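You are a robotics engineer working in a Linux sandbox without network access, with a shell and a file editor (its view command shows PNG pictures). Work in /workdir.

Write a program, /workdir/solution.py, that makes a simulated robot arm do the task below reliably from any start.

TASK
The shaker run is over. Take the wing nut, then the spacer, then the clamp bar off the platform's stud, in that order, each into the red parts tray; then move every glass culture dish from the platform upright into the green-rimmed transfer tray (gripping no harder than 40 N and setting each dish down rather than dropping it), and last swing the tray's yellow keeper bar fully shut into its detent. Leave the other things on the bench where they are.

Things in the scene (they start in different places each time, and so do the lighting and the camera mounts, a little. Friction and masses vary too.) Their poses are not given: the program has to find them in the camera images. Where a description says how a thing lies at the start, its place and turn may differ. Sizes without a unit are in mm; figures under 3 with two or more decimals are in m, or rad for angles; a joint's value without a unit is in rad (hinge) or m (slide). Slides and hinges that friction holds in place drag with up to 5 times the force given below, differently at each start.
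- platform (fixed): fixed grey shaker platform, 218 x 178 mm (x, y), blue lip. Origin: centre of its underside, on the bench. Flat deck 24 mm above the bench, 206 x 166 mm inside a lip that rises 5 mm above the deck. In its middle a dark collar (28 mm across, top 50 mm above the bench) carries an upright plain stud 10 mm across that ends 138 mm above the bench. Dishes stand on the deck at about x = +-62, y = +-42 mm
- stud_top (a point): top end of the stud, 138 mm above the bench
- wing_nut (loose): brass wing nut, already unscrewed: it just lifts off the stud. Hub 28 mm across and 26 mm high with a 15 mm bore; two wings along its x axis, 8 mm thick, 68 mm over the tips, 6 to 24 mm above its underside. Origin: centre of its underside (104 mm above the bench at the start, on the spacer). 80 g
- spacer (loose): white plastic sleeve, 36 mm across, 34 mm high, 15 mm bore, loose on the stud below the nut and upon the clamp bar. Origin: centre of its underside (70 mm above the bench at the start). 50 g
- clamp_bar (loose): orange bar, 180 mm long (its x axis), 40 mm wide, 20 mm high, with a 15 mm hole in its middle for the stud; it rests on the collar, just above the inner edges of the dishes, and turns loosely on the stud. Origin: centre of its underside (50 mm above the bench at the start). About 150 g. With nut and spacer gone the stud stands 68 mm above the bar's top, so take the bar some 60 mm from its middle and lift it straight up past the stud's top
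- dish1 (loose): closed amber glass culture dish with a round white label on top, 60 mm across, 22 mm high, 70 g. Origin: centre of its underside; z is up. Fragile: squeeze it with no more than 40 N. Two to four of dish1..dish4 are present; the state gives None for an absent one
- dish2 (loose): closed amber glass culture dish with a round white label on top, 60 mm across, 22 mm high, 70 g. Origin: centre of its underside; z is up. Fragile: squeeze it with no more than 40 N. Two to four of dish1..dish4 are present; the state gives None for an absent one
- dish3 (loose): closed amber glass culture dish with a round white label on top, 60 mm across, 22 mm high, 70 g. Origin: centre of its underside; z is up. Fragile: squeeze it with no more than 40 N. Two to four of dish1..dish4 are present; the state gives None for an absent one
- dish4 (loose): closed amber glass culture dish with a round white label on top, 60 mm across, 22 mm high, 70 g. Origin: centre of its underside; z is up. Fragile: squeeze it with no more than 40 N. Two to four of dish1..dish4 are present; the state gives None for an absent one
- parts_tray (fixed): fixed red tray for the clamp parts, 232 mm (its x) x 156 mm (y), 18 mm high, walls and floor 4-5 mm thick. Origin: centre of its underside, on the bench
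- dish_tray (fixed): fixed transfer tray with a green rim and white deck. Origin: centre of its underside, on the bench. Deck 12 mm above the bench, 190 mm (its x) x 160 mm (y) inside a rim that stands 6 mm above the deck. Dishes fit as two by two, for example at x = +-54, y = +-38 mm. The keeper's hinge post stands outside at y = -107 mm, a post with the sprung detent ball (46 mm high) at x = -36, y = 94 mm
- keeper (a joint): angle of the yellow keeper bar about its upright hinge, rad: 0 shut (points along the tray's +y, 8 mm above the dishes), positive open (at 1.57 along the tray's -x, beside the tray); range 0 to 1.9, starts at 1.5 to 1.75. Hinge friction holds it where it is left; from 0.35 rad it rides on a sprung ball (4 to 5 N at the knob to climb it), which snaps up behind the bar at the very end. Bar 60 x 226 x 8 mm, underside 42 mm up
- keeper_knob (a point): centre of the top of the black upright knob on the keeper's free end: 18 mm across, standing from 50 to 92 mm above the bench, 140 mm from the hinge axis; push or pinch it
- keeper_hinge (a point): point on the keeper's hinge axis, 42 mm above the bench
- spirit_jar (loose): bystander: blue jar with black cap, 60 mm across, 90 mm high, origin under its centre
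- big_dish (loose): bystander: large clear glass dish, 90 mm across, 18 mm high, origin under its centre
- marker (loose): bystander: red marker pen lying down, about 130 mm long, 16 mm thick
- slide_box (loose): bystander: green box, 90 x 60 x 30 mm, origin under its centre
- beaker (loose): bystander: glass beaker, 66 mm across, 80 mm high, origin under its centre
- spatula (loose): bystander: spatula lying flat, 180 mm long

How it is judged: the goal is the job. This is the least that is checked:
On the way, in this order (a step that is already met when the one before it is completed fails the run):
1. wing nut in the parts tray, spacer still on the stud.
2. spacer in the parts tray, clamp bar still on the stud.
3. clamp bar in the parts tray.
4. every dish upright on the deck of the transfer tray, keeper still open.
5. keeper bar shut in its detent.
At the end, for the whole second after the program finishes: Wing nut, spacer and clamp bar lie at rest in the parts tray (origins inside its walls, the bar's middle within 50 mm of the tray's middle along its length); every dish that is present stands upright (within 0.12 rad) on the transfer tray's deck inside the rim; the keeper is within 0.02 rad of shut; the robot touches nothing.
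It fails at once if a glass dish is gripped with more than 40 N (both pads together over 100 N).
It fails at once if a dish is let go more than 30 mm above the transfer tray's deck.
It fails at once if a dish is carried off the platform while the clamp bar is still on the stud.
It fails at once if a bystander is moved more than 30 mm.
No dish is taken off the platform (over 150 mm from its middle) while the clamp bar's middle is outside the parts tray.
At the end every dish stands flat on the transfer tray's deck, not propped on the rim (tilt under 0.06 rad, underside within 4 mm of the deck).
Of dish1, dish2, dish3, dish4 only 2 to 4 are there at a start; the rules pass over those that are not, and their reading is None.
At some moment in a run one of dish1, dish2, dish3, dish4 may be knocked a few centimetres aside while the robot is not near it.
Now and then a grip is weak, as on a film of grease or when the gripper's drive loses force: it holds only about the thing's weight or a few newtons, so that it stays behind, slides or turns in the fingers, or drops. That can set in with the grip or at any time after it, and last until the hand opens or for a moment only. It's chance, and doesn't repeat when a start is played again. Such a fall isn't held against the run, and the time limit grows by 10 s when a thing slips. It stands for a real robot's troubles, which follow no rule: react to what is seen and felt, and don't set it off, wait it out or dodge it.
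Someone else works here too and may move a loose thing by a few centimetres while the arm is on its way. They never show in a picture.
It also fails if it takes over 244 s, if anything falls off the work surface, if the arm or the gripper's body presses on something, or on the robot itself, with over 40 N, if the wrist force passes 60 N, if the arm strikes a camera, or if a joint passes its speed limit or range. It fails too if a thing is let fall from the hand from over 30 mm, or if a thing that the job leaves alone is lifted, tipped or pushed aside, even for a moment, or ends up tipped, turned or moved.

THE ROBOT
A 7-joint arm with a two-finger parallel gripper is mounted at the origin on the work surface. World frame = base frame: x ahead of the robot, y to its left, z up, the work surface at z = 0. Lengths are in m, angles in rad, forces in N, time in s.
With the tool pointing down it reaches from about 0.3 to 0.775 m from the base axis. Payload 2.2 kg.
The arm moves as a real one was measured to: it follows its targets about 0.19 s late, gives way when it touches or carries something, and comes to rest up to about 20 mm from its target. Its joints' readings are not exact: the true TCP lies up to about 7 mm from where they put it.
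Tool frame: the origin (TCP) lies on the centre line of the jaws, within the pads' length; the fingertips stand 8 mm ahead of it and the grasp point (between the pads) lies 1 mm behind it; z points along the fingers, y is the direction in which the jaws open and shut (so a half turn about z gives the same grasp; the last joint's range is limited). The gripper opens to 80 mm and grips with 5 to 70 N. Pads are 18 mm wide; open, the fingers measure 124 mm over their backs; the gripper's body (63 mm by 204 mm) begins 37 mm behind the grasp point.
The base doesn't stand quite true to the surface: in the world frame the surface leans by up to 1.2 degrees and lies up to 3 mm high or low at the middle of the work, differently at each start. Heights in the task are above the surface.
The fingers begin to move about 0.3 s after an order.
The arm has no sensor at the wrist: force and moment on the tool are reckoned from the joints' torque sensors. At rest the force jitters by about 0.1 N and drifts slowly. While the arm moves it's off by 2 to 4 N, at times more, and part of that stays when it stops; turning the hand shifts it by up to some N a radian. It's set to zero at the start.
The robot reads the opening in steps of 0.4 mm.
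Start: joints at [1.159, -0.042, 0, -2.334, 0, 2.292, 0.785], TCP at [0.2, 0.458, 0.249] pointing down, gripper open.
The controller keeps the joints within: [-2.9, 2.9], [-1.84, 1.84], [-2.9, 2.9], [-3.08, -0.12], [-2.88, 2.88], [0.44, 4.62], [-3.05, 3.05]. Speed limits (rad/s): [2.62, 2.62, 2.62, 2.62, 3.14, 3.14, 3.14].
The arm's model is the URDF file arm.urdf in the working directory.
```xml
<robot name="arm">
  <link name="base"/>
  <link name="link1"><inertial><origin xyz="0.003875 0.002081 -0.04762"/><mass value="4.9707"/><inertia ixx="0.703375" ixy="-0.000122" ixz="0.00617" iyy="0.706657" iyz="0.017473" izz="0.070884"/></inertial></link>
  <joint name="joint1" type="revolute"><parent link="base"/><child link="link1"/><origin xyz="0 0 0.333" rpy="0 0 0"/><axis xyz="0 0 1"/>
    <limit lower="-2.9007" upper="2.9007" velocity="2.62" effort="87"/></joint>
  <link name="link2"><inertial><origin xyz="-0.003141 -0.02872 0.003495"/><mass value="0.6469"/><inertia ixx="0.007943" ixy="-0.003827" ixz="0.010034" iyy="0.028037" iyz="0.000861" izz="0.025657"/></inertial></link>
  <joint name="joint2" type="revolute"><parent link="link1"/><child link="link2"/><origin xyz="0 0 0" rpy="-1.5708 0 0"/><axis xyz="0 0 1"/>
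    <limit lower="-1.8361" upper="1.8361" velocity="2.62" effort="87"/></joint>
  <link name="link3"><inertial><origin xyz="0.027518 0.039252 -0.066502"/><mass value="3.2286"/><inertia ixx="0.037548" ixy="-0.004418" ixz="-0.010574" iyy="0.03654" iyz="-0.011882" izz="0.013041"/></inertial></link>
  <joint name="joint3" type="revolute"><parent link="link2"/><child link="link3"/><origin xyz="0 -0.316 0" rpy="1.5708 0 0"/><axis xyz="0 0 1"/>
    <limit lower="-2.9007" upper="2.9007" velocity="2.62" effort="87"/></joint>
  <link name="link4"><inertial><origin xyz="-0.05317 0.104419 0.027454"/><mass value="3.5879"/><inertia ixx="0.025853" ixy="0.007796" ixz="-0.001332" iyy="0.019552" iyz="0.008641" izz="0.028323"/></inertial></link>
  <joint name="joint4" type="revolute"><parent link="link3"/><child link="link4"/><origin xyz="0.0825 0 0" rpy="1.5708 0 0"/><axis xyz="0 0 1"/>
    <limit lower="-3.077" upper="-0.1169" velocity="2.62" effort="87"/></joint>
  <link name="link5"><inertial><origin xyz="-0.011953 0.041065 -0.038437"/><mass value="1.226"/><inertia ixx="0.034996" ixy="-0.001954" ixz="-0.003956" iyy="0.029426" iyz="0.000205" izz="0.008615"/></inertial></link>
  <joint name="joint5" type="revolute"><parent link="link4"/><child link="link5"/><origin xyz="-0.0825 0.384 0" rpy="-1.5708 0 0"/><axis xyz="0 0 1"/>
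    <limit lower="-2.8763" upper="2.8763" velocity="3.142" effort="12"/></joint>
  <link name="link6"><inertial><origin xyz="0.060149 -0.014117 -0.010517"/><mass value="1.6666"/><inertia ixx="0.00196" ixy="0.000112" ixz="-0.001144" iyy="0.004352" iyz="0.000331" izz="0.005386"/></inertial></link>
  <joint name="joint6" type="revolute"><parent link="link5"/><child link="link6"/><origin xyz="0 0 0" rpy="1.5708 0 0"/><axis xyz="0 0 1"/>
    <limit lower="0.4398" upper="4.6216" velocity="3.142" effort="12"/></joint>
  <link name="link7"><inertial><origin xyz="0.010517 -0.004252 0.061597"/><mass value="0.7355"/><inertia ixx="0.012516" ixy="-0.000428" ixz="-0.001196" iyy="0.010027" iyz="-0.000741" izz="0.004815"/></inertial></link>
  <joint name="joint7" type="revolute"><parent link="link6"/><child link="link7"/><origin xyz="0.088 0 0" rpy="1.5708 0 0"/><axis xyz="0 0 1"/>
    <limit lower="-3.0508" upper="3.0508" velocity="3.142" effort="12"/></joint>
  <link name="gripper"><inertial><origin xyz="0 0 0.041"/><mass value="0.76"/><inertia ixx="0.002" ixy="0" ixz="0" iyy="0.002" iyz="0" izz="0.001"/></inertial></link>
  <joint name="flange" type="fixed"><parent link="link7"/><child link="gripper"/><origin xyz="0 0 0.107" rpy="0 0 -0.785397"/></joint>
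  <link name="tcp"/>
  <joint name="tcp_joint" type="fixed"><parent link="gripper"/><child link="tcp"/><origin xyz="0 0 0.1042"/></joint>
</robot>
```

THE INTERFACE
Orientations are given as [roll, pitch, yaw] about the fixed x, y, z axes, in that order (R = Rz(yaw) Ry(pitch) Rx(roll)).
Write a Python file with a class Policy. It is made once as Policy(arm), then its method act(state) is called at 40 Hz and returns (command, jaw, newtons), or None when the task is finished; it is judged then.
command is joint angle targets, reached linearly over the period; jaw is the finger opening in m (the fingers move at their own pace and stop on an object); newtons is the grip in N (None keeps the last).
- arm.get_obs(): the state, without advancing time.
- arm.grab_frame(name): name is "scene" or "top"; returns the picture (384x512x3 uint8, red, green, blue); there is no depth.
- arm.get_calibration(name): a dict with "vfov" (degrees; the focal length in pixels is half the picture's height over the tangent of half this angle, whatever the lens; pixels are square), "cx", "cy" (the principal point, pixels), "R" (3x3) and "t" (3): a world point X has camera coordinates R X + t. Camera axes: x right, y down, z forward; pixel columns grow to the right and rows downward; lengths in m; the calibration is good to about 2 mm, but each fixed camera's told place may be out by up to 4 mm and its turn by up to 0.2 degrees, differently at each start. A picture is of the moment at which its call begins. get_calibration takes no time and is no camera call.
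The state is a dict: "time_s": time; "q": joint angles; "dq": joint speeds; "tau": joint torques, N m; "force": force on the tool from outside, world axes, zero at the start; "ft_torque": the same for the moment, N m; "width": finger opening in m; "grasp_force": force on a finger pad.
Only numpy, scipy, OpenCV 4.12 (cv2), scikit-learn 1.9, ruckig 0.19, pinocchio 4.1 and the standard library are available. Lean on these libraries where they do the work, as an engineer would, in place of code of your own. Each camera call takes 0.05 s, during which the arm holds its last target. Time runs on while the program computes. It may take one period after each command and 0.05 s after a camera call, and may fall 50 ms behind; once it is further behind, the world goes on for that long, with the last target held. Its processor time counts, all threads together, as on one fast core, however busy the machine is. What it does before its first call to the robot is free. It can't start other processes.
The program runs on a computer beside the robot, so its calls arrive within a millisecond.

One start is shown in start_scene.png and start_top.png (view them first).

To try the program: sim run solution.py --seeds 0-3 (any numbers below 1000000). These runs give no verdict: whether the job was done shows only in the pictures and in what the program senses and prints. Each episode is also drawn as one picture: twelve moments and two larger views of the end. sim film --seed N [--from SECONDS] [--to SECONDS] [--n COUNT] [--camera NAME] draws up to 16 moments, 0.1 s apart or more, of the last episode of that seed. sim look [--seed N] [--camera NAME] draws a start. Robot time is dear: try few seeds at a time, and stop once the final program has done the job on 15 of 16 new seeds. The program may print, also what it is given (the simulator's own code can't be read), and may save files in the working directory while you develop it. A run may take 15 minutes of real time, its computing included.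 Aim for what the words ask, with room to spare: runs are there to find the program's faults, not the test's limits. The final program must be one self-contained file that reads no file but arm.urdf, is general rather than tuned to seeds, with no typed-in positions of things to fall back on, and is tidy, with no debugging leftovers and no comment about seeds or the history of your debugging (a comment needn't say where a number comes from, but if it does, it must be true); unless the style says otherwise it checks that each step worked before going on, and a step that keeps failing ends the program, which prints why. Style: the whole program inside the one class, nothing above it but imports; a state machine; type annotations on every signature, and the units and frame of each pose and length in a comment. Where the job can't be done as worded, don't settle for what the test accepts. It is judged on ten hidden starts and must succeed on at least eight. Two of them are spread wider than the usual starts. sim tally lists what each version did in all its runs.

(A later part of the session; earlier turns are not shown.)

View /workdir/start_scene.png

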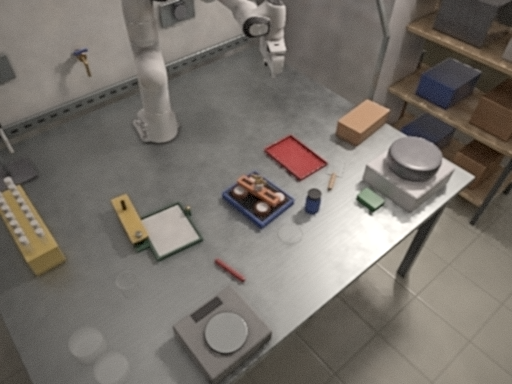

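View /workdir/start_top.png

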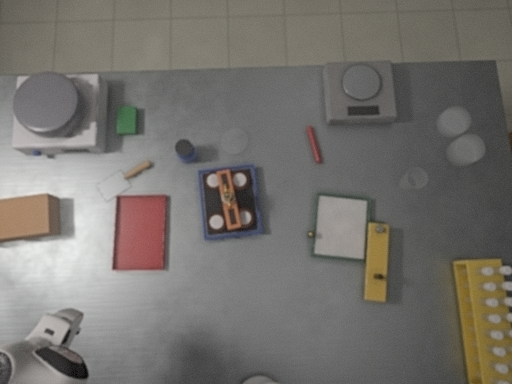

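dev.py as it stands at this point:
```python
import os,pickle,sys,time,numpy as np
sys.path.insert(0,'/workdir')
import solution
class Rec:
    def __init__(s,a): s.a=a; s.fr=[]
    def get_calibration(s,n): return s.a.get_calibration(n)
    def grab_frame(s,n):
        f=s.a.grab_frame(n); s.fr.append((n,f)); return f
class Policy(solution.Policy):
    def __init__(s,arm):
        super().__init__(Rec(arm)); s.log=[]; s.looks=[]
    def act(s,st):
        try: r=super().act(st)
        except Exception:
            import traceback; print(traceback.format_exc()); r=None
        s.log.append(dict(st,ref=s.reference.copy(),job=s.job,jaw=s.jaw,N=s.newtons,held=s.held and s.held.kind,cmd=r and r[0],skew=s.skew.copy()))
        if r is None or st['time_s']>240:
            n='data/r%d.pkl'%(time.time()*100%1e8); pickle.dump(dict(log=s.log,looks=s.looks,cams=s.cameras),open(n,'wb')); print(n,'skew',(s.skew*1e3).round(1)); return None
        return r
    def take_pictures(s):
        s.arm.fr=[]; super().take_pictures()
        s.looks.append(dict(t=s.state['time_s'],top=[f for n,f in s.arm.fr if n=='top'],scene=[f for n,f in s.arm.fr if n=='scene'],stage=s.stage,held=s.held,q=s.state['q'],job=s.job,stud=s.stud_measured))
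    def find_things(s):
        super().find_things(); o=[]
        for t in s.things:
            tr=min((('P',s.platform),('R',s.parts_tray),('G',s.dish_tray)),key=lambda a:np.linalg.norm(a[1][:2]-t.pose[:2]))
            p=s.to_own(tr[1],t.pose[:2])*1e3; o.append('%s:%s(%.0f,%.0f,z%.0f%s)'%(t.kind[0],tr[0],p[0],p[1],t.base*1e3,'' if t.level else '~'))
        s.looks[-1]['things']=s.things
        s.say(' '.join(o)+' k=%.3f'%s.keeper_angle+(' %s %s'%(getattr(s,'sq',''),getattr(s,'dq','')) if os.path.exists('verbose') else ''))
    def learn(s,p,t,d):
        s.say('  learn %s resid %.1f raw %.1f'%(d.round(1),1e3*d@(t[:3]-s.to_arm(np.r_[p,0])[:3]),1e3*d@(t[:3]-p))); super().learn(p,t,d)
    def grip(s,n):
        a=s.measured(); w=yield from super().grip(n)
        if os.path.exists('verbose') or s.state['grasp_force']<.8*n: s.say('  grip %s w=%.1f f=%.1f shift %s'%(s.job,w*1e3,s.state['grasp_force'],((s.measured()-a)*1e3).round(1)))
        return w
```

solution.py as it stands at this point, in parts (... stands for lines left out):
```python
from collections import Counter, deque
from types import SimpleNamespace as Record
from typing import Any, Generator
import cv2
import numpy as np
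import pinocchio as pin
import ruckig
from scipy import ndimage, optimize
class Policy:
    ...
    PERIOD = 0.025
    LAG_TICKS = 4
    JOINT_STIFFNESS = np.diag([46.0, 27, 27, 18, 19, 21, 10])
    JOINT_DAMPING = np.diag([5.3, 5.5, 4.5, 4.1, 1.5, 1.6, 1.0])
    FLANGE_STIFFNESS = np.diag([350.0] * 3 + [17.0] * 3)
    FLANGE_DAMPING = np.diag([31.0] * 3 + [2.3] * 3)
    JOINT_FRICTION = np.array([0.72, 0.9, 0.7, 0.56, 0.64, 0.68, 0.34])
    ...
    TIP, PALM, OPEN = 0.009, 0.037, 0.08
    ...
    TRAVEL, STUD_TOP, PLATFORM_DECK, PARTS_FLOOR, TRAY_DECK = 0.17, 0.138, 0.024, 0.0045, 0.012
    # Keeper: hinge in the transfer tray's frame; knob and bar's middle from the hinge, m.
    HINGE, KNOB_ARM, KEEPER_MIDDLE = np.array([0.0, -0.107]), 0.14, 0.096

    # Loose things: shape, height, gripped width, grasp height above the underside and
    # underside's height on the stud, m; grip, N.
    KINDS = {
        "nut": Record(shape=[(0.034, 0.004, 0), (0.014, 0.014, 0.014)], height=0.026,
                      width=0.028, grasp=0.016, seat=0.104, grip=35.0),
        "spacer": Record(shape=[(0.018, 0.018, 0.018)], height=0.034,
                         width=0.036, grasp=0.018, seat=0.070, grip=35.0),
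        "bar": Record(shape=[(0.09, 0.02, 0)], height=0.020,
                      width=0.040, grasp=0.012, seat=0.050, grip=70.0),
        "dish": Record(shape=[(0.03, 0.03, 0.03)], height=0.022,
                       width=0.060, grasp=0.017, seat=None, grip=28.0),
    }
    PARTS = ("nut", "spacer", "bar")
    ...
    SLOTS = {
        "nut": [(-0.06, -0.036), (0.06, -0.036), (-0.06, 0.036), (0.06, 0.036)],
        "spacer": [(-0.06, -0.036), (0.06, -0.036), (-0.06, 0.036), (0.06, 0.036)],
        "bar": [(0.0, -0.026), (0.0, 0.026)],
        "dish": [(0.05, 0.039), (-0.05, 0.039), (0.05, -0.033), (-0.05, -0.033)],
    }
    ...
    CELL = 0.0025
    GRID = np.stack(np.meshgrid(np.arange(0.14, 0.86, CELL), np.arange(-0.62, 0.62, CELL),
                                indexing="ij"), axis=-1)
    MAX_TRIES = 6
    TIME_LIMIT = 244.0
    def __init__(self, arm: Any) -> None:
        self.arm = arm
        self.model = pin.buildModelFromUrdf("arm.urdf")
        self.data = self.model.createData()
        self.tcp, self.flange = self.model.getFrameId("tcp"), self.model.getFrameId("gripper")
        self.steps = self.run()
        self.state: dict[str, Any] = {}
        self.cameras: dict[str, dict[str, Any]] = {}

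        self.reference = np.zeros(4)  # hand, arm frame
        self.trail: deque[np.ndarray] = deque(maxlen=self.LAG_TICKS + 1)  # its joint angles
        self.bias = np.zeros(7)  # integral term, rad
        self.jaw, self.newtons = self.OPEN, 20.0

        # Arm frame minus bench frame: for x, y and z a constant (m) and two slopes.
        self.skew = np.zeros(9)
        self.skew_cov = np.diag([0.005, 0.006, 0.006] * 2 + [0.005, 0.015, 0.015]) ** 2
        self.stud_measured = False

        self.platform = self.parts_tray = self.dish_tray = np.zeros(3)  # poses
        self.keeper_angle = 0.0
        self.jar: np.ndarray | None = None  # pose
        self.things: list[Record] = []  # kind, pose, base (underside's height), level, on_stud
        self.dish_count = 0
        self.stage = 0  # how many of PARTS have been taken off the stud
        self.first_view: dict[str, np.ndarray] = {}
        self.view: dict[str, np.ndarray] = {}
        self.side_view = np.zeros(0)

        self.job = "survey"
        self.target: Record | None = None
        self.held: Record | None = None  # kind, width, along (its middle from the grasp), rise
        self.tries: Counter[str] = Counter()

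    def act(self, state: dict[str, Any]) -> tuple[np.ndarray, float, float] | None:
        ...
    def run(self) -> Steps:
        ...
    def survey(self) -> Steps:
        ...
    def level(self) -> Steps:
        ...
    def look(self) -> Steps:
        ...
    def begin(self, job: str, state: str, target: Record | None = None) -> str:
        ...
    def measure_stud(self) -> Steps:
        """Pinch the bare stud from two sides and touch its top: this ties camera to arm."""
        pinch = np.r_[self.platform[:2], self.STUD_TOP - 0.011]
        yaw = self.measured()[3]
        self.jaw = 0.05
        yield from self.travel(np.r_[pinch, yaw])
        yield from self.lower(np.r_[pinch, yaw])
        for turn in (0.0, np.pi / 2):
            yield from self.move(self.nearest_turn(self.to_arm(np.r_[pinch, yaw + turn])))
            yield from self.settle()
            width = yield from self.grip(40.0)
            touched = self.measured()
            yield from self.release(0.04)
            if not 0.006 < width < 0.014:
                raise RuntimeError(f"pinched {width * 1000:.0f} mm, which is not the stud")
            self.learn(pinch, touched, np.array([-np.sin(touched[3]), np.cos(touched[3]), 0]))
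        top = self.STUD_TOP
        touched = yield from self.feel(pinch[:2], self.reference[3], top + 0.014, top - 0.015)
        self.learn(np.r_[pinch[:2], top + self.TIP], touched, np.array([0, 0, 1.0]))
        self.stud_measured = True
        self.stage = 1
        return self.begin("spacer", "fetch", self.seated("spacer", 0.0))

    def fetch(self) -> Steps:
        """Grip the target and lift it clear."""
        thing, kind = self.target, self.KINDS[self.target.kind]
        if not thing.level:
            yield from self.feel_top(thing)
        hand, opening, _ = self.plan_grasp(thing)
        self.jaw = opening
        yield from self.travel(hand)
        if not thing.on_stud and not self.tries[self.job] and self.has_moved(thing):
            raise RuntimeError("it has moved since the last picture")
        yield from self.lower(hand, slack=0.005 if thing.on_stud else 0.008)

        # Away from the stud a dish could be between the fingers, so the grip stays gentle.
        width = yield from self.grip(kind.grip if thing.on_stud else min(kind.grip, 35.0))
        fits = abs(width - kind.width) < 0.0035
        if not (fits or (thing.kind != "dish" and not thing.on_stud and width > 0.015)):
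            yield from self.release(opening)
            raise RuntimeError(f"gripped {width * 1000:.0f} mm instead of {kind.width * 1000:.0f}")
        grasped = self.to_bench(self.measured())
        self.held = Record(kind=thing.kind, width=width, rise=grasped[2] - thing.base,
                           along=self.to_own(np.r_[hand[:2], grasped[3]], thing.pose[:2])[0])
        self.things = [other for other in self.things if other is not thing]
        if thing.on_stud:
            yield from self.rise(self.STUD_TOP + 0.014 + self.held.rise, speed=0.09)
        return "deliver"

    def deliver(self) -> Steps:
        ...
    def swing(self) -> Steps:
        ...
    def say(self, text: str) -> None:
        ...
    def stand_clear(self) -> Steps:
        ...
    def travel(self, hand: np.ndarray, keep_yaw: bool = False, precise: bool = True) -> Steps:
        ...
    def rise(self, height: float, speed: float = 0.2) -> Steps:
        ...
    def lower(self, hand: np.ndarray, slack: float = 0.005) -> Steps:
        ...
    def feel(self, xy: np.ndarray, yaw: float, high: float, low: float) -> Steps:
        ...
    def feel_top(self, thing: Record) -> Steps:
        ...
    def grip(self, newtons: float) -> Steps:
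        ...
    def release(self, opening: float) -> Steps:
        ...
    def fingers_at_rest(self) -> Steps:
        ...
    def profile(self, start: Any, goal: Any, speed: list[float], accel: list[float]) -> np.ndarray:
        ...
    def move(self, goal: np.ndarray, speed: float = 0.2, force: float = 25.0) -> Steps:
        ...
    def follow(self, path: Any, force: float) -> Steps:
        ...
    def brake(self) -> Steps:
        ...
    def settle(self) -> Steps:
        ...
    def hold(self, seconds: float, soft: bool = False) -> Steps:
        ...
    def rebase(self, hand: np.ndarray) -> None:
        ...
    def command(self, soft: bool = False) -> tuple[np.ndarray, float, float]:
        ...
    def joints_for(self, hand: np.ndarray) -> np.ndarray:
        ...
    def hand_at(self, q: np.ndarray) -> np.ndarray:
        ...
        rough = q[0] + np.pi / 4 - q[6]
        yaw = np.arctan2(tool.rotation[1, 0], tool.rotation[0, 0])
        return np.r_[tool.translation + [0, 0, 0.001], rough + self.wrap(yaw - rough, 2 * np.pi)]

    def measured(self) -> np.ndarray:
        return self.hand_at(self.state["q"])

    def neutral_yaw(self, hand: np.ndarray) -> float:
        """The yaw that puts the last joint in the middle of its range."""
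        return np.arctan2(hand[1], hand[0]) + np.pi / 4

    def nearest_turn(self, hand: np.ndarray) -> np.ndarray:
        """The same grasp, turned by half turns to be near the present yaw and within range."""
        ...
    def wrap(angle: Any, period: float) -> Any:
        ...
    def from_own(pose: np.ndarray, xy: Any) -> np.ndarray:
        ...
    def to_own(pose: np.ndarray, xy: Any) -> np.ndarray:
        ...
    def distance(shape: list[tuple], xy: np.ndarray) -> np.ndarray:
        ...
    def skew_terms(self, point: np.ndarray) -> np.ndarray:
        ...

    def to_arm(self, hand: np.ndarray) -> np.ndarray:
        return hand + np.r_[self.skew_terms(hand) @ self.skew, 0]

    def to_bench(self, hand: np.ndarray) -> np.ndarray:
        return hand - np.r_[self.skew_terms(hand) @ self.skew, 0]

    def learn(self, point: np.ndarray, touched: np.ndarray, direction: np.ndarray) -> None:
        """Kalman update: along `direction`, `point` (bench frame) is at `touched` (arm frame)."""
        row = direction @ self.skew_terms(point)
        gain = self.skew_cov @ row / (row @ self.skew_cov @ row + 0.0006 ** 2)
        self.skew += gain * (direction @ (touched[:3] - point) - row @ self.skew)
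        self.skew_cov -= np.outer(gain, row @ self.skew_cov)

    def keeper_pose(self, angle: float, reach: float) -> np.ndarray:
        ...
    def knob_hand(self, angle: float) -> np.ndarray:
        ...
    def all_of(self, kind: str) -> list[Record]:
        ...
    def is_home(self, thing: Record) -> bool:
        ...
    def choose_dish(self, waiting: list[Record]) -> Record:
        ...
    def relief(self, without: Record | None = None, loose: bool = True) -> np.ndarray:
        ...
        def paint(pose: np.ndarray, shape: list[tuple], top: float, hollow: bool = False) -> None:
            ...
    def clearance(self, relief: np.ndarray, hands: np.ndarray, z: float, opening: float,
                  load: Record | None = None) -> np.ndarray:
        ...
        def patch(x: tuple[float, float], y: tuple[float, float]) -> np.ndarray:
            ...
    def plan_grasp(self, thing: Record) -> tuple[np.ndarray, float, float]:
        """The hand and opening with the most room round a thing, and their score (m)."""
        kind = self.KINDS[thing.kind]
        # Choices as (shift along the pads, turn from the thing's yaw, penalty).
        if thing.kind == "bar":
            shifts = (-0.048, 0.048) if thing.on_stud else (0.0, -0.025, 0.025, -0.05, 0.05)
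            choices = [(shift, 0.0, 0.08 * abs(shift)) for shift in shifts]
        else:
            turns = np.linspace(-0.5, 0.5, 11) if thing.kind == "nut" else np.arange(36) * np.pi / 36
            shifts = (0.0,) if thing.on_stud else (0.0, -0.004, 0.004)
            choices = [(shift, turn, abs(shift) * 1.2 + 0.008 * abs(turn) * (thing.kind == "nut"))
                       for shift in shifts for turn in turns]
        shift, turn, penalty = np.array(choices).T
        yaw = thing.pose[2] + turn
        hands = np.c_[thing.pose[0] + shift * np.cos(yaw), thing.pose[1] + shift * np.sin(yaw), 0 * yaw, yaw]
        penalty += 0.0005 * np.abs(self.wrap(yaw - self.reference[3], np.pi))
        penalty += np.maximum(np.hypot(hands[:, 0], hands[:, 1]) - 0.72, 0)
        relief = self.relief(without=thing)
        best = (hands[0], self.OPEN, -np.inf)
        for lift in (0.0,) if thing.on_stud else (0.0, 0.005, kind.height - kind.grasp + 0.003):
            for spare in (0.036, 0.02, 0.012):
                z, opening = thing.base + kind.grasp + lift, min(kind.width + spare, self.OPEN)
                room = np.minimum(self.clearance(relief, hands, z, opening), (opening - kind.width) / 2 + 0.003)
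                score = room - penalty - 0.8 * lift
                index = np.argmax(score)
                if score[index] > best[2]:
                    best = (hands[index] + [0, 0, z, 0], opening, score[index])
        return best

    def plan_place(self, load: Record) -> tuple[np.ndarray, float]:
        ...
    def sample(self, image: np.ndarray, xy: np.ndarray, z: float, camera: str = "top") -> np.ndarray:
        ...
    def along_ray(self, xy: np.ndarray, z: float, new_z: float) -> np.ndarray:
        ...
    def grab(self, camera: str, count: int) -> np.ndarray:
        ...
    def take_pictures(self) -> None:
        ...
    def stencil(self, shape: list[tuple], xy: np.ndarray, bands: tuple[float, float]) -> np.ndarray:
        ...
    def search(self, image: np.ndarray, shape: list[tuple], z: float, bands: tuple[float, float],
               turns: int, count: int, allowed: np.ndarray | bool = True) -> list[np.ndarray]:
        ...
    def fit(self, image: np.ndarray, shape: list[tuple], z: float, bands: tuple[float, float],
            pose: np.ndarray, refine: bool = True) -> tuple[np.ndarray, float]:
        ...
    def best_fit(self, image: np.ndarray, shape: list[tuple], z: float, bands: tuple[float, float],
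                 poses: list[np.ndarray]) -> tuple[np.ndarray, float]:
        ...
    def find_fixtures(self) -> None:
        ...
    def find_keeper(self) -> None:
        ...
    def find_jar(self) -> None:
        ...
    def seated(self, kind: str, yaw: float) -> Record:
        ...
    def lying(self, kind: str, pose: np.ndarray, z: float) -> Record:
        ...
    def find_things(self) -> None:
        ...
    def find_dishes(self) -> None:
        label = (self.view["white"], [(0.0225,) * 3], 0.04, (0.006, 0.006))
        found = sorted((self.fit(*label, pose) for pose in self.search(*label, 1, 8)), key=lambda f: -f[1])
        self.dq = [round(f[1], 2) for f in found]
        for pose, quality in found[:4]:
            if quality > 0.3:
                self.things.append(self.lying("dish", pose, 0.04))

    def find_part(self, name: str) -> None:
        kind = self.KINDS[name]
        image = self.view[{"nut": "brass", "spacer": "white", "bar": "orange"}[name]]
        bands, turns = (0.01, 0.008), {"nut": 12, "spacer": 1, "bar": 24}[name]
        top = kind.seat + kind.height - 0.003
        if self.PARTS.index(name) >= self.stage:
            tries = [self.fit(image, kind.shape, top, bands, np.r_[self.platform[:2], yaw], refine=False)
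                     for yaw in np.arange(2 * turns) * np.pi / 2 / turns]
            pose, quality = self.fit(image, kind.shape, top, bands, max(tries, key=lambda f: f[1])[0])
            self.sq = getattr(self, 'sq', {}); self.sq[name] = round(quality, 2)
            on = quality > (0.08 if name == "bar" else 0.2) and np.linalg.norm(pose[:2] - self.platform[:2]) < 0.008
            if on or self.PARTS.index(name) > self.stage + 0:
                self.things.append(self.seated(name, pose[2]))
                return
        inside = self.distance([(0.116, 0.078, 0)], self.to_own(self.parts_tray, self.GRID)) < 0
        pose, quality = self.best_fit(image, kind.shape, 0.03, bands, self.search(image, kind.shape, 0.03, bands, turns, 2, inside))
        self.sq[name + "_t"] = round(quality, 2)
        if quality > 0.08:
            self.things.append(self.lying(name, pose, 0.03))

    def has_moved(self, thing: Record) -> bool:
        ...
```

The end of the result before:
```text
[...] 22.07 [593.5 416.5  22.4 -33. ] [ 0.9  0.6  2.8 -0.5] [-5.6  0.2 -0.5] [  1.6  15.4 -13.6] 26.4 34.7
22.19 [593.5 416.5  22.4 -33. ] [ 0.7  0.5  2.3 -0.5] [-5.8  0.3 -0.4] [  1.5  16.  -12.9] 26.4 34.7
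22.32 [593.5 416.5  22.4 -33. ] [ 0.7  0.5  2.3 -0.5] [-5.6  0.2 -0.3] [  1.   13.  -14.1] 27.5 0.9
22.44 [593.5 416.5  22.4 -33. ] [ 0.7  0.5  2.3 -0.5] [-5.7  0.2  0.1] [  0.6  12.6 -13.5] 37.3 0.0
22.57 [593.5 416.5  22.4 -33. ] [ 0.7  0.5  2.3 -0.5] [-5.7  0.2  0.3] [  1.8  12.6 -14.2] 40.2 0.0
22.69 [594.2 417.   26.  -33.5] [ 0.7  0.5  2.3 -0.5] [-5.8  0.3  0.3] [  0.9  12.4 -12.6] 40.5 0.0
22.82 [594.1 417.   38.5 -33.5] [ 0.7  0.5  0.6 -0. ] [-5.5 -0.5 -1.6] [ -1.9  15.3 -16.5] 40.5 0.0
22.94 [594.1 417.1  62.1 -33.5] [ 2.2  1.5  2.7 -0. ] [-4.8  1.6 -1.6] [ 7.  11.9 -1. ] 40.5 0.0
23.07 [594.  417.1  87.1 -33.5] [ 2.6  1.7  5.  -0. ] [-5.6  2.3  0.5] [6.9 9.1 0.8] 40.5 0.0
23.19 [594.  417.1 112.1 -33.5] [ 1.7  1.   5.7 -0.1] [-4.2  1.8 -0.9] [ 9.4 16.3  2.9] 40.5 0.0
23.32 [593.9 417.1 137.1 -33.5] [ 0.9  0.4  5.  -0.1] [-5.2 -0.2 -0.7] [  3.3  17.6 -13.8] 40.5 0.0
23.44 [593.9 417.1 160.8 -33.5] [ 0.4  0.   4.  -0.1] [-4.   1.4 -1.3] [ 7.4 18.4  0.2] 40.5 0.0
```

```bash
cd /workdir; python - <<'E'
s=open('solution.py').read()
def R(a,b):
    global s
    assert s.count(a)==1,(a,s.count(a)); s=s.replace(a,b)
R('''                z, opening = thing.base + kind.grasp + lift, min(kind.width + spare, self.OPEN)
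''','''                z, opening = thing.base + kind.grasp + lift, min(kind.width + spare, self.OPEN)
                if thing.on_stud and thing.kind != "bar":
                    z = max(z, self.STUD_TOP - self.PALM)  # the body stays above the stud
''')
R('''        grasped = self.to_bench(self.measured())
''','''        if thing.on_stud and not self.stud_measured:
            self.learn(hand[:3], self.measured(), self.jaw_axis(), noise=0.003)
            self.pinch_yaw = self.reference[3] + np.pi / 2
        grasped = self.to_bench(self.measured())
''')
R('''        yaw = self.measured()[3]
        self.jaw = 0.05''','''        yaw = self.pinch_yaw
        self.jaw = 0.05''')
R('''        self.stud_measured = False
''','''        self.stud_measured = False
        self.pinch_yaw = 0.0  # the hand's yaw for the first pinch of the stud
''')
R("np.array([-np.sin(touched[3]), np.cos(touched[3]), 0]))","self.jaw_axis())")
R('''    def neutral_yaw(''','''    def jaw_axis(self) -> np.ndarray:
        return np.array([-np.sin(self.reference[3]), np.cos(self.reference[3]), 0])

    def neutral_yaw(''')
R("direction: np.ndarray) -> None:","direction: np.ndarray,\n              noise: float = 0.0006) -> None:")
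R("+ 0.0006 ** 2)","+ noise ** 2)")
R("width=0.028, grasp","width=0.027, grasp")
R('''        for pose, quality in found[:4]:
            if quality > 0.3:''','''        for pose, quality in found[:5]:
            if quality > 0.25 and np.linalg.norm(pose[:2]-self.platform[:2])>.035 and np.linalg.norm(pose[:2]-self.parts_tray[:2])>.11:''')
R('''        if quality > 0.08:
''','''        if quality > 0.02:
''')
open('solution.py','w').write(s)
s=open('dev.py').read()
R("def learn(s,p,t,d):","def learn(s,p,t,d,**k):");R("super().learn(p,t,d)","super().learn(p,t,d,**k)")
open('dev.py','w').write(s)
E
sim run dev.py --seeds 1-2
```

```text
seed 1: ran (241.68 s, 9.58 s of it while the program computed)
  peaks (forces smoothed over 0.04 s; joint_speed as a share of its limit): {'wrist_N': 34.92, 'joint_speed': 0.64}; upsets: ['dish3 knocked at 42.2 s']
  printed:
    [  0.1 s] d:P(60,44,z24) d:P(-63,-40,z24) d:P(60,-41,z24) d:P(-65,41,z24) b:P(0,0,z50) s:P(0,0,z70) n:P(0,0,z104) k=1.703 {'bar': 0.23, 'spacer': 0.07, 'nut': 0.5} [0.67, 0.49, 0.44, 0.36, 0.18, 0.02, 0.01, -0.0]
    [  4.6 s]   learn [0. 0. 1.] resid 4.8 raw 4.8
    [ 10.2 s]   learn [0. 0. 1.] resid 5.1 raw 5.2
    [ 12.8 s] d:P(60,44,z24) d:P(-63,-40,z24) d:P(60,-41,z24) d:P(-65,40,z24) b:P(0,0,z50) s:P(0,0,z70) n:P(0,0,z104) k=1.701 {'bar': 0.22, 'spacer': 0.09, 'nut': 0.49} [0.78, 0.5, 0.47, 0.35, 0.19, 0.07, 0.05, 0.01]
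    [ 17.3 s]   grip nut w=26.4 f=34.7 shift [  2.9  -9.1   1.3 -11.1]
    [ 17.3 s]   learn [-0.5  0.9  0. ] resid -9.4 raw -9.3
    [ 25.3 s] d:P(59,44,z24) d:P(-63,-40,z24) d:P(60,-41,z24) d:P(-65,41,z24) b:P(0,0,z50) s:P(0,0,z70) n:R(61,23,z4) k=1.703 {'bar': 0.19, 'spacer': 0.49, 'nut': 0.1, 'nut_t': 0.09} [0.58, 0.51, 0.47, 0.45, 0.37, 0.05, 0.02, -0.0]
    [ 30.3 s]   grip measuring the stud w=9.4 f=40.0 shift [3.3 1.8 0.1 2.3]
    [ 31.1 s]   learn [-0.9 -0.5  0. ] resid -3.8 raw -3.9
    [ 33.7 s]   grip measuring the stud w=9.4 f=40.0 shift [  2.   -4.9  -0.  -10.6]
    [ 34.5 s]   learn [ 0.5 -0.9  0. ] resid 5.3 raw 12.1
    [ 36.6 s]   learn [0. 0. 1.] resid -0.4 raw 4.8
    [ 40.2 s]   grip spacer w=34.4 f=35.0 shift [0. 0. 0. 0.]
    [ 48.6 s] d:P(-63,-43,z24) d:P(59,44,z24) d:P(60,-41,z24) b:P(0,0,z50) s:R(-58,35,z4) n:R(-61,24,z38) k=1.703 {'bar': 0.32, 'spacer': -0.01, 'nut': 0.1, 'nut_t': 0.12, 'spacer_t': 0.55} [0.58, 0.55, 0.44, 0.44, 0.15, 0.1, 0.07, 0.03]
    [ 54.0 s]   grip bar w=39.5 f=69.9 shift [ 0.  0. -0.  0.]
    [ 62.7 s] d:P(60,-40,z24) d:P(-63,-42,z24) d:P(-54,21,z24) d:P(59,43,z24) b:R(-4,-31,z4) s:R(-58,35,z4) n:R(-61,23,z38) k=1.703 {'bar': -0.01, 'spacer': -0.01, 'nut': 0.1, 'nut_t': 0.11, 'spacer_t': 0.54, 'bar_t': 0.39} [0.79, 0.77, 0.71, 0.61, 0.43, 0.15, 0.09, 0.06]
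    [ 69.3 s]   grip dish 1 w=59.4 f=28.0 shift [-0.  -0.  -0.1 -0. ]
    [ 76.7 s] d:P(60,-40,z24) d:P(-63,-42,z24) d:P(-54,21,z24) d:G(-47,-32,z12) b:R(-4,-31,z4) s:R(-58,35,z4) n:R(-61,23,z38) k=1.702 {'bar': -0.01, 'spacer': -0.01, 'nut': 0.1, 'nut_t': 0.15, 'spacer_t': 0.54, 'bar_t': 0.36} [0.8, 0.77, 0.73, 0.44, 0.4, 0.16, 0.07, 0.06]
    [ 82.3 s]   grip dish 2 w=59.7 f=14.8 shift [-0.  -0.  -0.1  0. ]
    [ 90.4 s] d:P(-64,-42,z24) d:P(-54,21,z24) d:G(-48,45,z12) d:G(-47,-32,z12) b:R(-4,-31,z4) s:R(-58,35,z4) n:R(-61,24,z38) k=1.701 {'bar': -0.01, 'spacer': -0.01, 'nut': 0.1, 'nut_t': 0.16, 'spacer_t': 0.55, 'bar_t': 0.35} [0.77, 0.74, 0.44, 0.42, 0.39, 0.15, 0.07, 0.06]
    [ 96.2 s]   grip dish 3 w=59.4 f=28.0 shift [-0.  -0.  -0.1 -0. ]
    [103.9 s] d:P(-54,21,z24) d:G(-48,45,z12) d:G(55,41,z12) d:G(-47,-32,z12) b:R(-4,-31,z4) s:R(-58,35,z4) n:R(-61,24,z38) k=1.701 {'bar': -0.01, 'spacer': -0.01, 'nut': 0.1, 'nut_t': 0.15, 'spacer_t': 0.54, 'bar_t': 0.36} [0.73, 0.44, 0.42, 0.41, 0.38, 0.15, 0.08, 0.06]
    [109.5 s]   grip dish 4 w=59.4 f=28.0 shift [-0.  -0.  -0.1 -0. ]
    [117.0 s] d:G(55,-26,z12) d:G(-48,45,z12) d:G(55,41,z12) d:G(-47,-32,z12) b:R(-4,-31,z4) s:R(-58,35,z4) n:R(-61,23,z38) k=1.701 {'bar': -0.01, 'spacer': -0.01, 'nut': 0.1, 'nut_t': 0.15, 'spacer_t': 0.55, 'bar_t': 0.36} [0.46, 0.44, 0.41, 0.41, 0.39, 0.16, 0.08, 0.06]
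    [122.8 s]   grip shutting the keeper w=17.4 f=40.0 shift [ 0.1 -0.2  0.1 -0.1]
    [131.5 s] d:G(47,-19,z50~) d:G(-53,50,z50~) b:R(-4,-31,z4) s:R(-58,35,z4) n:R(-61,22,z38) k=-0.004 {'bar': -0.01, 'spacer': -0.01, 'nut': 0.1, 'nut_t': 0.09, 'spacer_t': 0.54, 'bar_t': 0.36} [0.44, 0.37, 0.28, 0.23, 0.19, 0.15, 0.07, 0.05]
    [137.0 s]   grip opening the keeper w=17.4 f=40.0 shift [-2.4  0.3 -0.2 -0.9]
    [145.0 s] d:G(55,-26,z12) d:G(-48,45,z12) d:G(55,41,z12) d:G(-47,-32,z12) b:R(-4,-31,z4) s:R(-58,35,z4) n:R(-61,23,z38) k=1.668 {'bar': -0.01, 'spacer': -0.01, 'nut': 0.1, 'nut_t': 0.12, 'spacer_t': 0.54, 'bar_t': 0.37} [0.46, 0.44, 0.42, 0.41, 0.4, 0.16, 0.05, -0.02]
    [150.2 s]   grip shutting the keeper w=17.4 f=40.0 shift [-0.  -0.1 -0.  -0.1]
    [158.7 s] d:G(46,-19,z50~) d:G(-53,50,z50~) b:R(-4,-31,z4) s:R(-58,35,z4) n:R(-61,22,z38) k=-0.004 {'bar': -0.01, 'spacer': -0.01, 'nut': 0.1, 'nut_t': 0.1, 'spacer_t': 0.54, 'bar_t': 0.36} [0.44, 0.36, 0.27, 0.23, 0.19, 0.15, 0.07, 0.07]
    [164.2 s]   grip opening the keeper w=17.4 f=40.0 shift [-2.4  0.3 -0.2 -1. ]
    [172.3 s] d:G(55,-26,z12) d:G(-48,45,z12) d:G(55,41,z12) d:G(-47,-32,z12) b:R(-4,-31,z4) s:R(-58,35,z4) n:R(-61,24,z38) k=1.667 {'bar': -0.01, 'spacer': -0.01, 'nut': 0.1, 'nut_t': 0.13, 'spacer_t': 0.55, 'bar_t': 0.37} [0.47, 0.43, 0.42, 0.41, 0.4, 0.15, 0.08, -0.02]
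    [177.4 s]   grip shutting the keeper w=17.4 f=40.0 shift [-0.  -0.1 -0.  -0.2]
    [185.9 s] d:G(47,-19,z50~) d:G(-53,50,z50~) b:R(-4,-31,z4) s:R(-58,35,z4) n:R(-61,23,z38) k=-0.005 {'bar': -0.01, 'spacer': -0.01, 'nut': 0.1, 'nut_t': 0.11, 'spacer_t': 0.54, 'bar_t': 0.36} [0.43, 0.36, 0.27, 0.23, 0.19, 0.15, 0.08, 0.07]
    [191.5 s]   grip opening the keeper w=17.4 f=40.0 shift [-2.5  0.3 -0.2 -1. ]
    [199.4 s] d:G(55,-26,z12) d:G(-47,45,z12) d:G(55,41,z12) d:G(-47,-32,z12) b:R(-4,-31,z4) s:R(-58,35,z4) n:R(-61,24,z38) k=1.669 {'bar': -0.01, 'spacer': -0.01, 'nut': 0.1, 'nut_t': 0.13, 'spacer_t': 0.54, 'bar_t': 0.36} [0.46, 0.43, 0.42, 0.41, 0.4, 0.16, 0.06, -0.02]
    [204.5 s]   grip shutting the keeper w=17.4 f=40.0 shift [-0.  -0.1 -0.  -0.2]
    [213.1 s] d:G(46,-19,z50~) d:G(-53,50,z50~) b:R(-4,-31,z4) s:R(-58,35,z4) n:R(-60,23,z38) k=-0.005 {'bar': -0.01, 'spacer': -0.01, 'nut': 0.1, 'nut_t': 0.1, 'spacer_t': 0.54, 'bar_t': 0.36} [0.43, 0.36, 0.27, 0.23, 0.19, 0.15, 0.07, 0.07]
    [218.6 s]   grip opening the keeper w=17.4 f=40.0 shift [-2.5  0.3 -0.2 -1. ]
    [226.6 s] d:G(55,-26,z12) d:G(-48,45,z12) d:G(55,41,z12) d:G(-47,-32,z12) b:R(-4,-31,z4) s:R(-58,35,z4) n:R(-61,23,z38) k=1.668 {'bar': -0.01, 'spacer': -0.01, 'nut': 0.1, 'nut_t': 0.12, 'spacer_t': 0.54, 'bar_t': 0.37} [0.46, 0.43, 0.42, 0.41, 0.39, 0.15, 0.06, 0.06]
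    [231.7 s]   grip shutting the keeper w=17.4 f=40.0 shift [ 0.  -0.1 -0.  -0.1]
    data/r22326811.pkl skew [ 8.5  0.2  0.7 -8.8 -0.2 -0.7  5.  -3.1 -0.7]
seed 2: ran (241.69 s, 8.94 s of it while the program computed)
  peaks (forces smoothed over 0.04 s; joint_speed as a share of its limit): {'wrist_N': 35.77, 'joint_speed': 0.63}; upsets: ['dish4 knocked at 47.8 s']
  printed:
    [  0.1 s] d:P(62,-46,z24) d:P(60,44,z24) d:P(-70,-42,z24) b:P(0,0,z50) s:P(0,0,z70) n:P(0,0,z104) k=1.668 {'bar': 0.18, 'spacer': 0.17, 'nut': 0.37} [0.6, 0.37, 0.36, 0.12, 0.08, 0.07, 0.02, 0.0]
    [  5.4 s]   learn [0. 0. 1.] resid 0.6 raw 0.6
    [ 10.2 s]   learn [0. 0. 1.] resid -1.6 raw -1.0
    [ 12.8 s] d:P(62,-46,z24) d:P(59,44,z24) d:P(-70,-42,z24) b:P(0,0,z50) s:P(0,0,z70) n:P(0,0,z104) k=1.668 {'bar': 0.18, 'spacer': 0.17, 'nut': 0.44} [0.59, 0.4, 0.37, 0.11, 0.09, 0.07, 0.0, -0.01]
    [ 17.3 s]   grip nut w=26.4 f=34.9 shift [-0.  -0.  -0.1 -0.1]
    [ 17.3 s]   learn [-0.9  0.3  0. ] resid 0.2 raw -0.2
    [ 25.6 s] d:P(62,-46,z24) d:P(60,44,z24) d:P(-70,-42,z24) b:P(0,0,z50) s:P(0,0,z70) n:R(-58,18,z4) k=1.668 {'bar': 0.14, 'spacer': 0.42, 'nut': 0.01, 'nut_t': 0.42} [0.6, 0.38, 0.36, 0.31, 0.08, 0.05, 0.03, 0.0]
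    [ 30.7 s]   grip measuring the stud w=9.4 f=39.8 shift [-1.  -3.4 -0.4 -3.8]
    [ 31.5 s]   learn [0.3 0.9 0. ] resid -3.1 raw -3.7
    [ 34.1 s]   grip measuring the stud w=9.4 f=40.0 shift [ 1.1 -0.5  0.1 -3.5]
    [ 34.9 s]   learn [-0.9  0.3  0. ] resid -1.8 raw -2.0
    [ 37.0 s]   learn [0. 0. 1.] resid 3.9 raw 6.6
    [ 41.2 s]   grip spacer w=34.4 f=35.0 shift [-0.3  0.5  0.   0.7]
    [ 49.5 s] d:P(-50,-52,z24) d:P(62,-46,z24) d:P(60,43,z24) b:P(0,0,z50) s:R(57,36,z4) n:R(-59,18,z4) k=1.668 {'bar': 0.24, 'spacer': -0.07, 'nut': 0.01, 'nut_t': 0.4, 'spacer_t': 0.64} [0.65, 0.59, 0.47, 0.39, 0.11, 0.1, 0.08, 0.03]
    [ 54.5 s]   grip bar w=39.5 f=69.7 shift [ 0.  0. -0. -0.]
    [ 62.9 s] d:P(60,41,z24) d:P(62,-45,z24) d:P(-50,-52,z24) b:R(-9,-31,z4) s:R(57,36,z4) n:R(-58,17,z4) k=1.667 {'bar': -0.0, 'spacer': -0.07, 'nut': 0.01, 'nut_t': 0.5, 'spacer_t': 0.64, 'bar_t': 0.22} [0.83, 0.79, 0.79, 0.48, 0.18, 0.12, 0.1, 0.09]
    [ 68.5 s]   grip dish 1 w=59.4 f=28.0 shift [-0.  -0.  -0.1  0. ]
    [ 77.3 s] d:P(60,41,z24) d:P(62,-45,z24) d:G(-46,-26,z12) b:R(-10,-31,z4) s:R(57,36,z4) n:R(-58,17,z4) k=1.668 {'bar': -0.0, 'spacer': -0.07, 'nut': 0.01, 'nut_t': 0.49, 'spacer_t': 0.65, 'bar_t': 0.23} [0.84, 0.8, 0.48, 0.47, 0.17, 0.12, 0.09, 0.08]
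    [ 83.4 s]   grip dish 2 w=59.4 f=28.0 shift [-0.   0.  -0.1  0. ]
    [ 92.6 s] d:P(60,41,z24) d:G(-46,-26,z12) d:G(56,46,z12) b:R(-9,-31,z4) s:R(56,36,z4) n:R(-59,17,z4) k=1.668 {'bar': -0.0, 'spacer': -0.07, 'nut': 0.01, 'nut_t': 0.49, 'spacer_t': 0.66, 'bar_t': 0.24} [0.84, 0.49, 0.48, 0.48, 0.17, 0.12, 0.11, 0.09]
    [ 98.1 s]   grip dish 3 w=59.4 f=28.0 shift [-0.   0.1 -0.1  0.2]
    [106.9 s] d:G(60,-25,z12) d:G(56,46,z12) d:G(-46,-26,z12) b:R(-10,-31,z4) s:R(56,35,z4) n:R(-59,17,z4) k=1.668 {'bar': -0.0, 'spacer': -0.07, 'nut': 0.01, 'nut_t': 0.46, 'spacer_t': 0.67, 'bar_t': 0.23} [0.51, 0.5, 0.49, 0.49, 0.16, 0.13, 0.11, 0.07]
    [112.7 s]   grip shutting the keeper w=17.4 f=40.0 shift [ 0.1  0.1 -0.1  0.1]
    [120.6 s] d:G(60,-25,z12) d:G(47,53,z50~) d:G(-52,-17,z50~) b:R(-10,-31,z4) s:R(56,36,z4) n:R(-58,17,z4) k=-0.007 {'bar': -0.0, 'spacer': -0.07, 'nut': 0.01, 'nut_t': 0.47, 'spacer_t': 0.66, 'bar_t': 0.25} [0.49, 0.49, 0.39, 0.33, 0.17, 0.12, 0.1, 0.08]
    [126.1 s]   grip opening the keeper w=17.4 f=39.9 shift [-4.5  0.6 -0.2 -1.8]
    [134.2 s] d:G(59,-25,z12) d:G(56,46,z12) d:G(-46,-26,z12) b:R(-10,-31,z4) s:R(57,35,z4) n:R(-58,17,z4) k=1.653 {'bar': -0.0, 'spacer': -0.07, 'nut': 0.01, 'nut_t': 0.48, 'spacer_t': 0.66, 'bar_t': 0.25} [0.52, 0.49, 0.48, 0.48, 0.16, 0.12, 0.1, 0.09]
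    [139.4 s]   grip shutting the keeper w=17.4 f=40.0 shift [-0.  -0.1 -0.  -0.1]
    [147.3 s] d:G(60,-25,z12) d:G(47,53,z50~) d:G(-52,-17,z50~) b:R(-10,-31,z4) s:R(57,35,z4) n:R(-59,17,z4) k=-0.009 {'bar': -0.0, 'spacer': -0.07, 'nut': 0.01, 'nut_t': 0.46, 'spacer_t': 0.66, 'bar_t': 0.26} [0.5, 0.49, 0.39, 0.32, 0.17, 0.13, 0.1, 0.07]
    [152.7 s]   grip opening the keeper w=17.4 f=39.9 shift [-4.7  0.7 -0.2 -2.1]
    [160.8 s] d:G(59,-25,z12) d:G(-46,-26,z12) d:G(56,46,z12) b:R(-9,-31,z4) s:R(57,36,z4) n:R(-58,17,z4) k=1.652 {'bar': -0.0, 'spacer': -0.07, 'nut': 0.01, 'nut_t': 0.48, 'spacer_t': 0.66, 'bar_t': 0.24} [0.52, 0.49, 0.48, 0.48, 0.16, 0.11, 0.1, 0.1]
    [166.1 s]   grip shutting the keeper w=17.4 f=40.0 shift [-0.  -0.1 -0.  -0.1]
    [174.0 s] d:G(60,-25,z12) d:G(47,53,z50~) d:G(-52,-17,z50~) b:R(-9,-31,z4) s:R(56,36,z4) n:R(-58,17,z4) k=-0.008 {'bar': -0.0, 'spacer': -0.07, 'nut': 0.01, 'nut_t': 0.46, 'spacer_t': 0.66, 'bar_t': 0.26} [0.49, 0.49, 0.4, 0.33, 0.16, 0.14, 0.1, 0.08]
    [179.4 s]   grip opening the keeper w=17.4 f=39.9 shift [-4.7  0.6 -0.2 -1.8]
    [187.5 s] d:G(59,-25,z12) d:G(56,46,z12) d:G(-46,-26,z12) b:R(-10,-31,z4) s:R(57,36,z4) n:R(-58,17,z4) k=1.654 {'bar': -0.0, 'spacer': -0.07, 'nut': 0.01, 'nut_t': 0.48, 'spacer_t': 0.65, 'bar_t': 0.24} [0.53, 0.49, 0.48, 0.47, 0.17, 0.13, 0.11, 0.07]
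    [192.7 s]   grip shutting the keeper w=17.4 f=40.0 shift [-0.  -0.1 -0.  -0.2]
    [200.7 s] d:G(60,-25,z12) d:G(47,53,z50~) d:G(-52,-17,z50~) b:R(-10,-31,z4) s:R(56,35,z4) n:R(-59,17,z4) k=-0.008 {'bar': -0.0, 'spacer': -0.07, 'nut': 0.01, 'nut_t': 0.46, 'spacer_t': 0.67, 'bar_t': 0.25} [0.5, 0.48, 0.41, 0.32, 0.17, 0.13, 0.11, 0.1]
    [206.1 s]   grip opening the keeper w=17.4 f=39.9 shift [-4.7  0.7 -0.2 -1.8]
    [214.2 s] d:G(59,-25,z12) d:G(56,46,z12) d:G(-46,-26,z12) b:R(-9,-31,z4) s:R(57,36,z4) n:R(-58,17,z4) k=1.655 {'bar': -0.0, 'spacer': -0.07, 'nut': 0.01, 'nut_t': 0.49, 'spacer_t': 0.65, 'bar_t': 0.24} [0.53, 0.49, 0.48, 0.47, 0.17, 0.13, 0.1, 0.08]
    [219.4 s]   grip shutting the keeper w=17.4 f=40.0 shift [ 0.  -0.  -0.  -0.1]
    [227.4 s] d:G(60,-25,z12) d:G(47,53,z50~) d:G(-52,-17,z50~) b:R(-10,-31,z4) s:R(57,36,z4) n:R(-59,17,z4) k=-0.008 {'bar': -0.0, 'spacer': -0.07, 'nut': 0.01, 'nut_t': 0.45, 'spacer_t': 0.66, 'bar_t': 0.24} [0.5, 0.49, 0.41, 0.32, 0.18, 0.13, 0.12, 0.08]
    [232.8 s]   grip opening the keeper w=17.4 f=39.9 shift [-4.6  0.6 -0.2 -1.9]
    data/r22326065.pkl skew [ 1.2 -0.   0.5 -2.2  0.  -0.9  2.4  6.6 13.3]
seed 1 drawn, picture: /workdir/pics/film_28_1.png
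seed 2 drawn, picture: /workdir/pics/film_28_2.png
2 run
```

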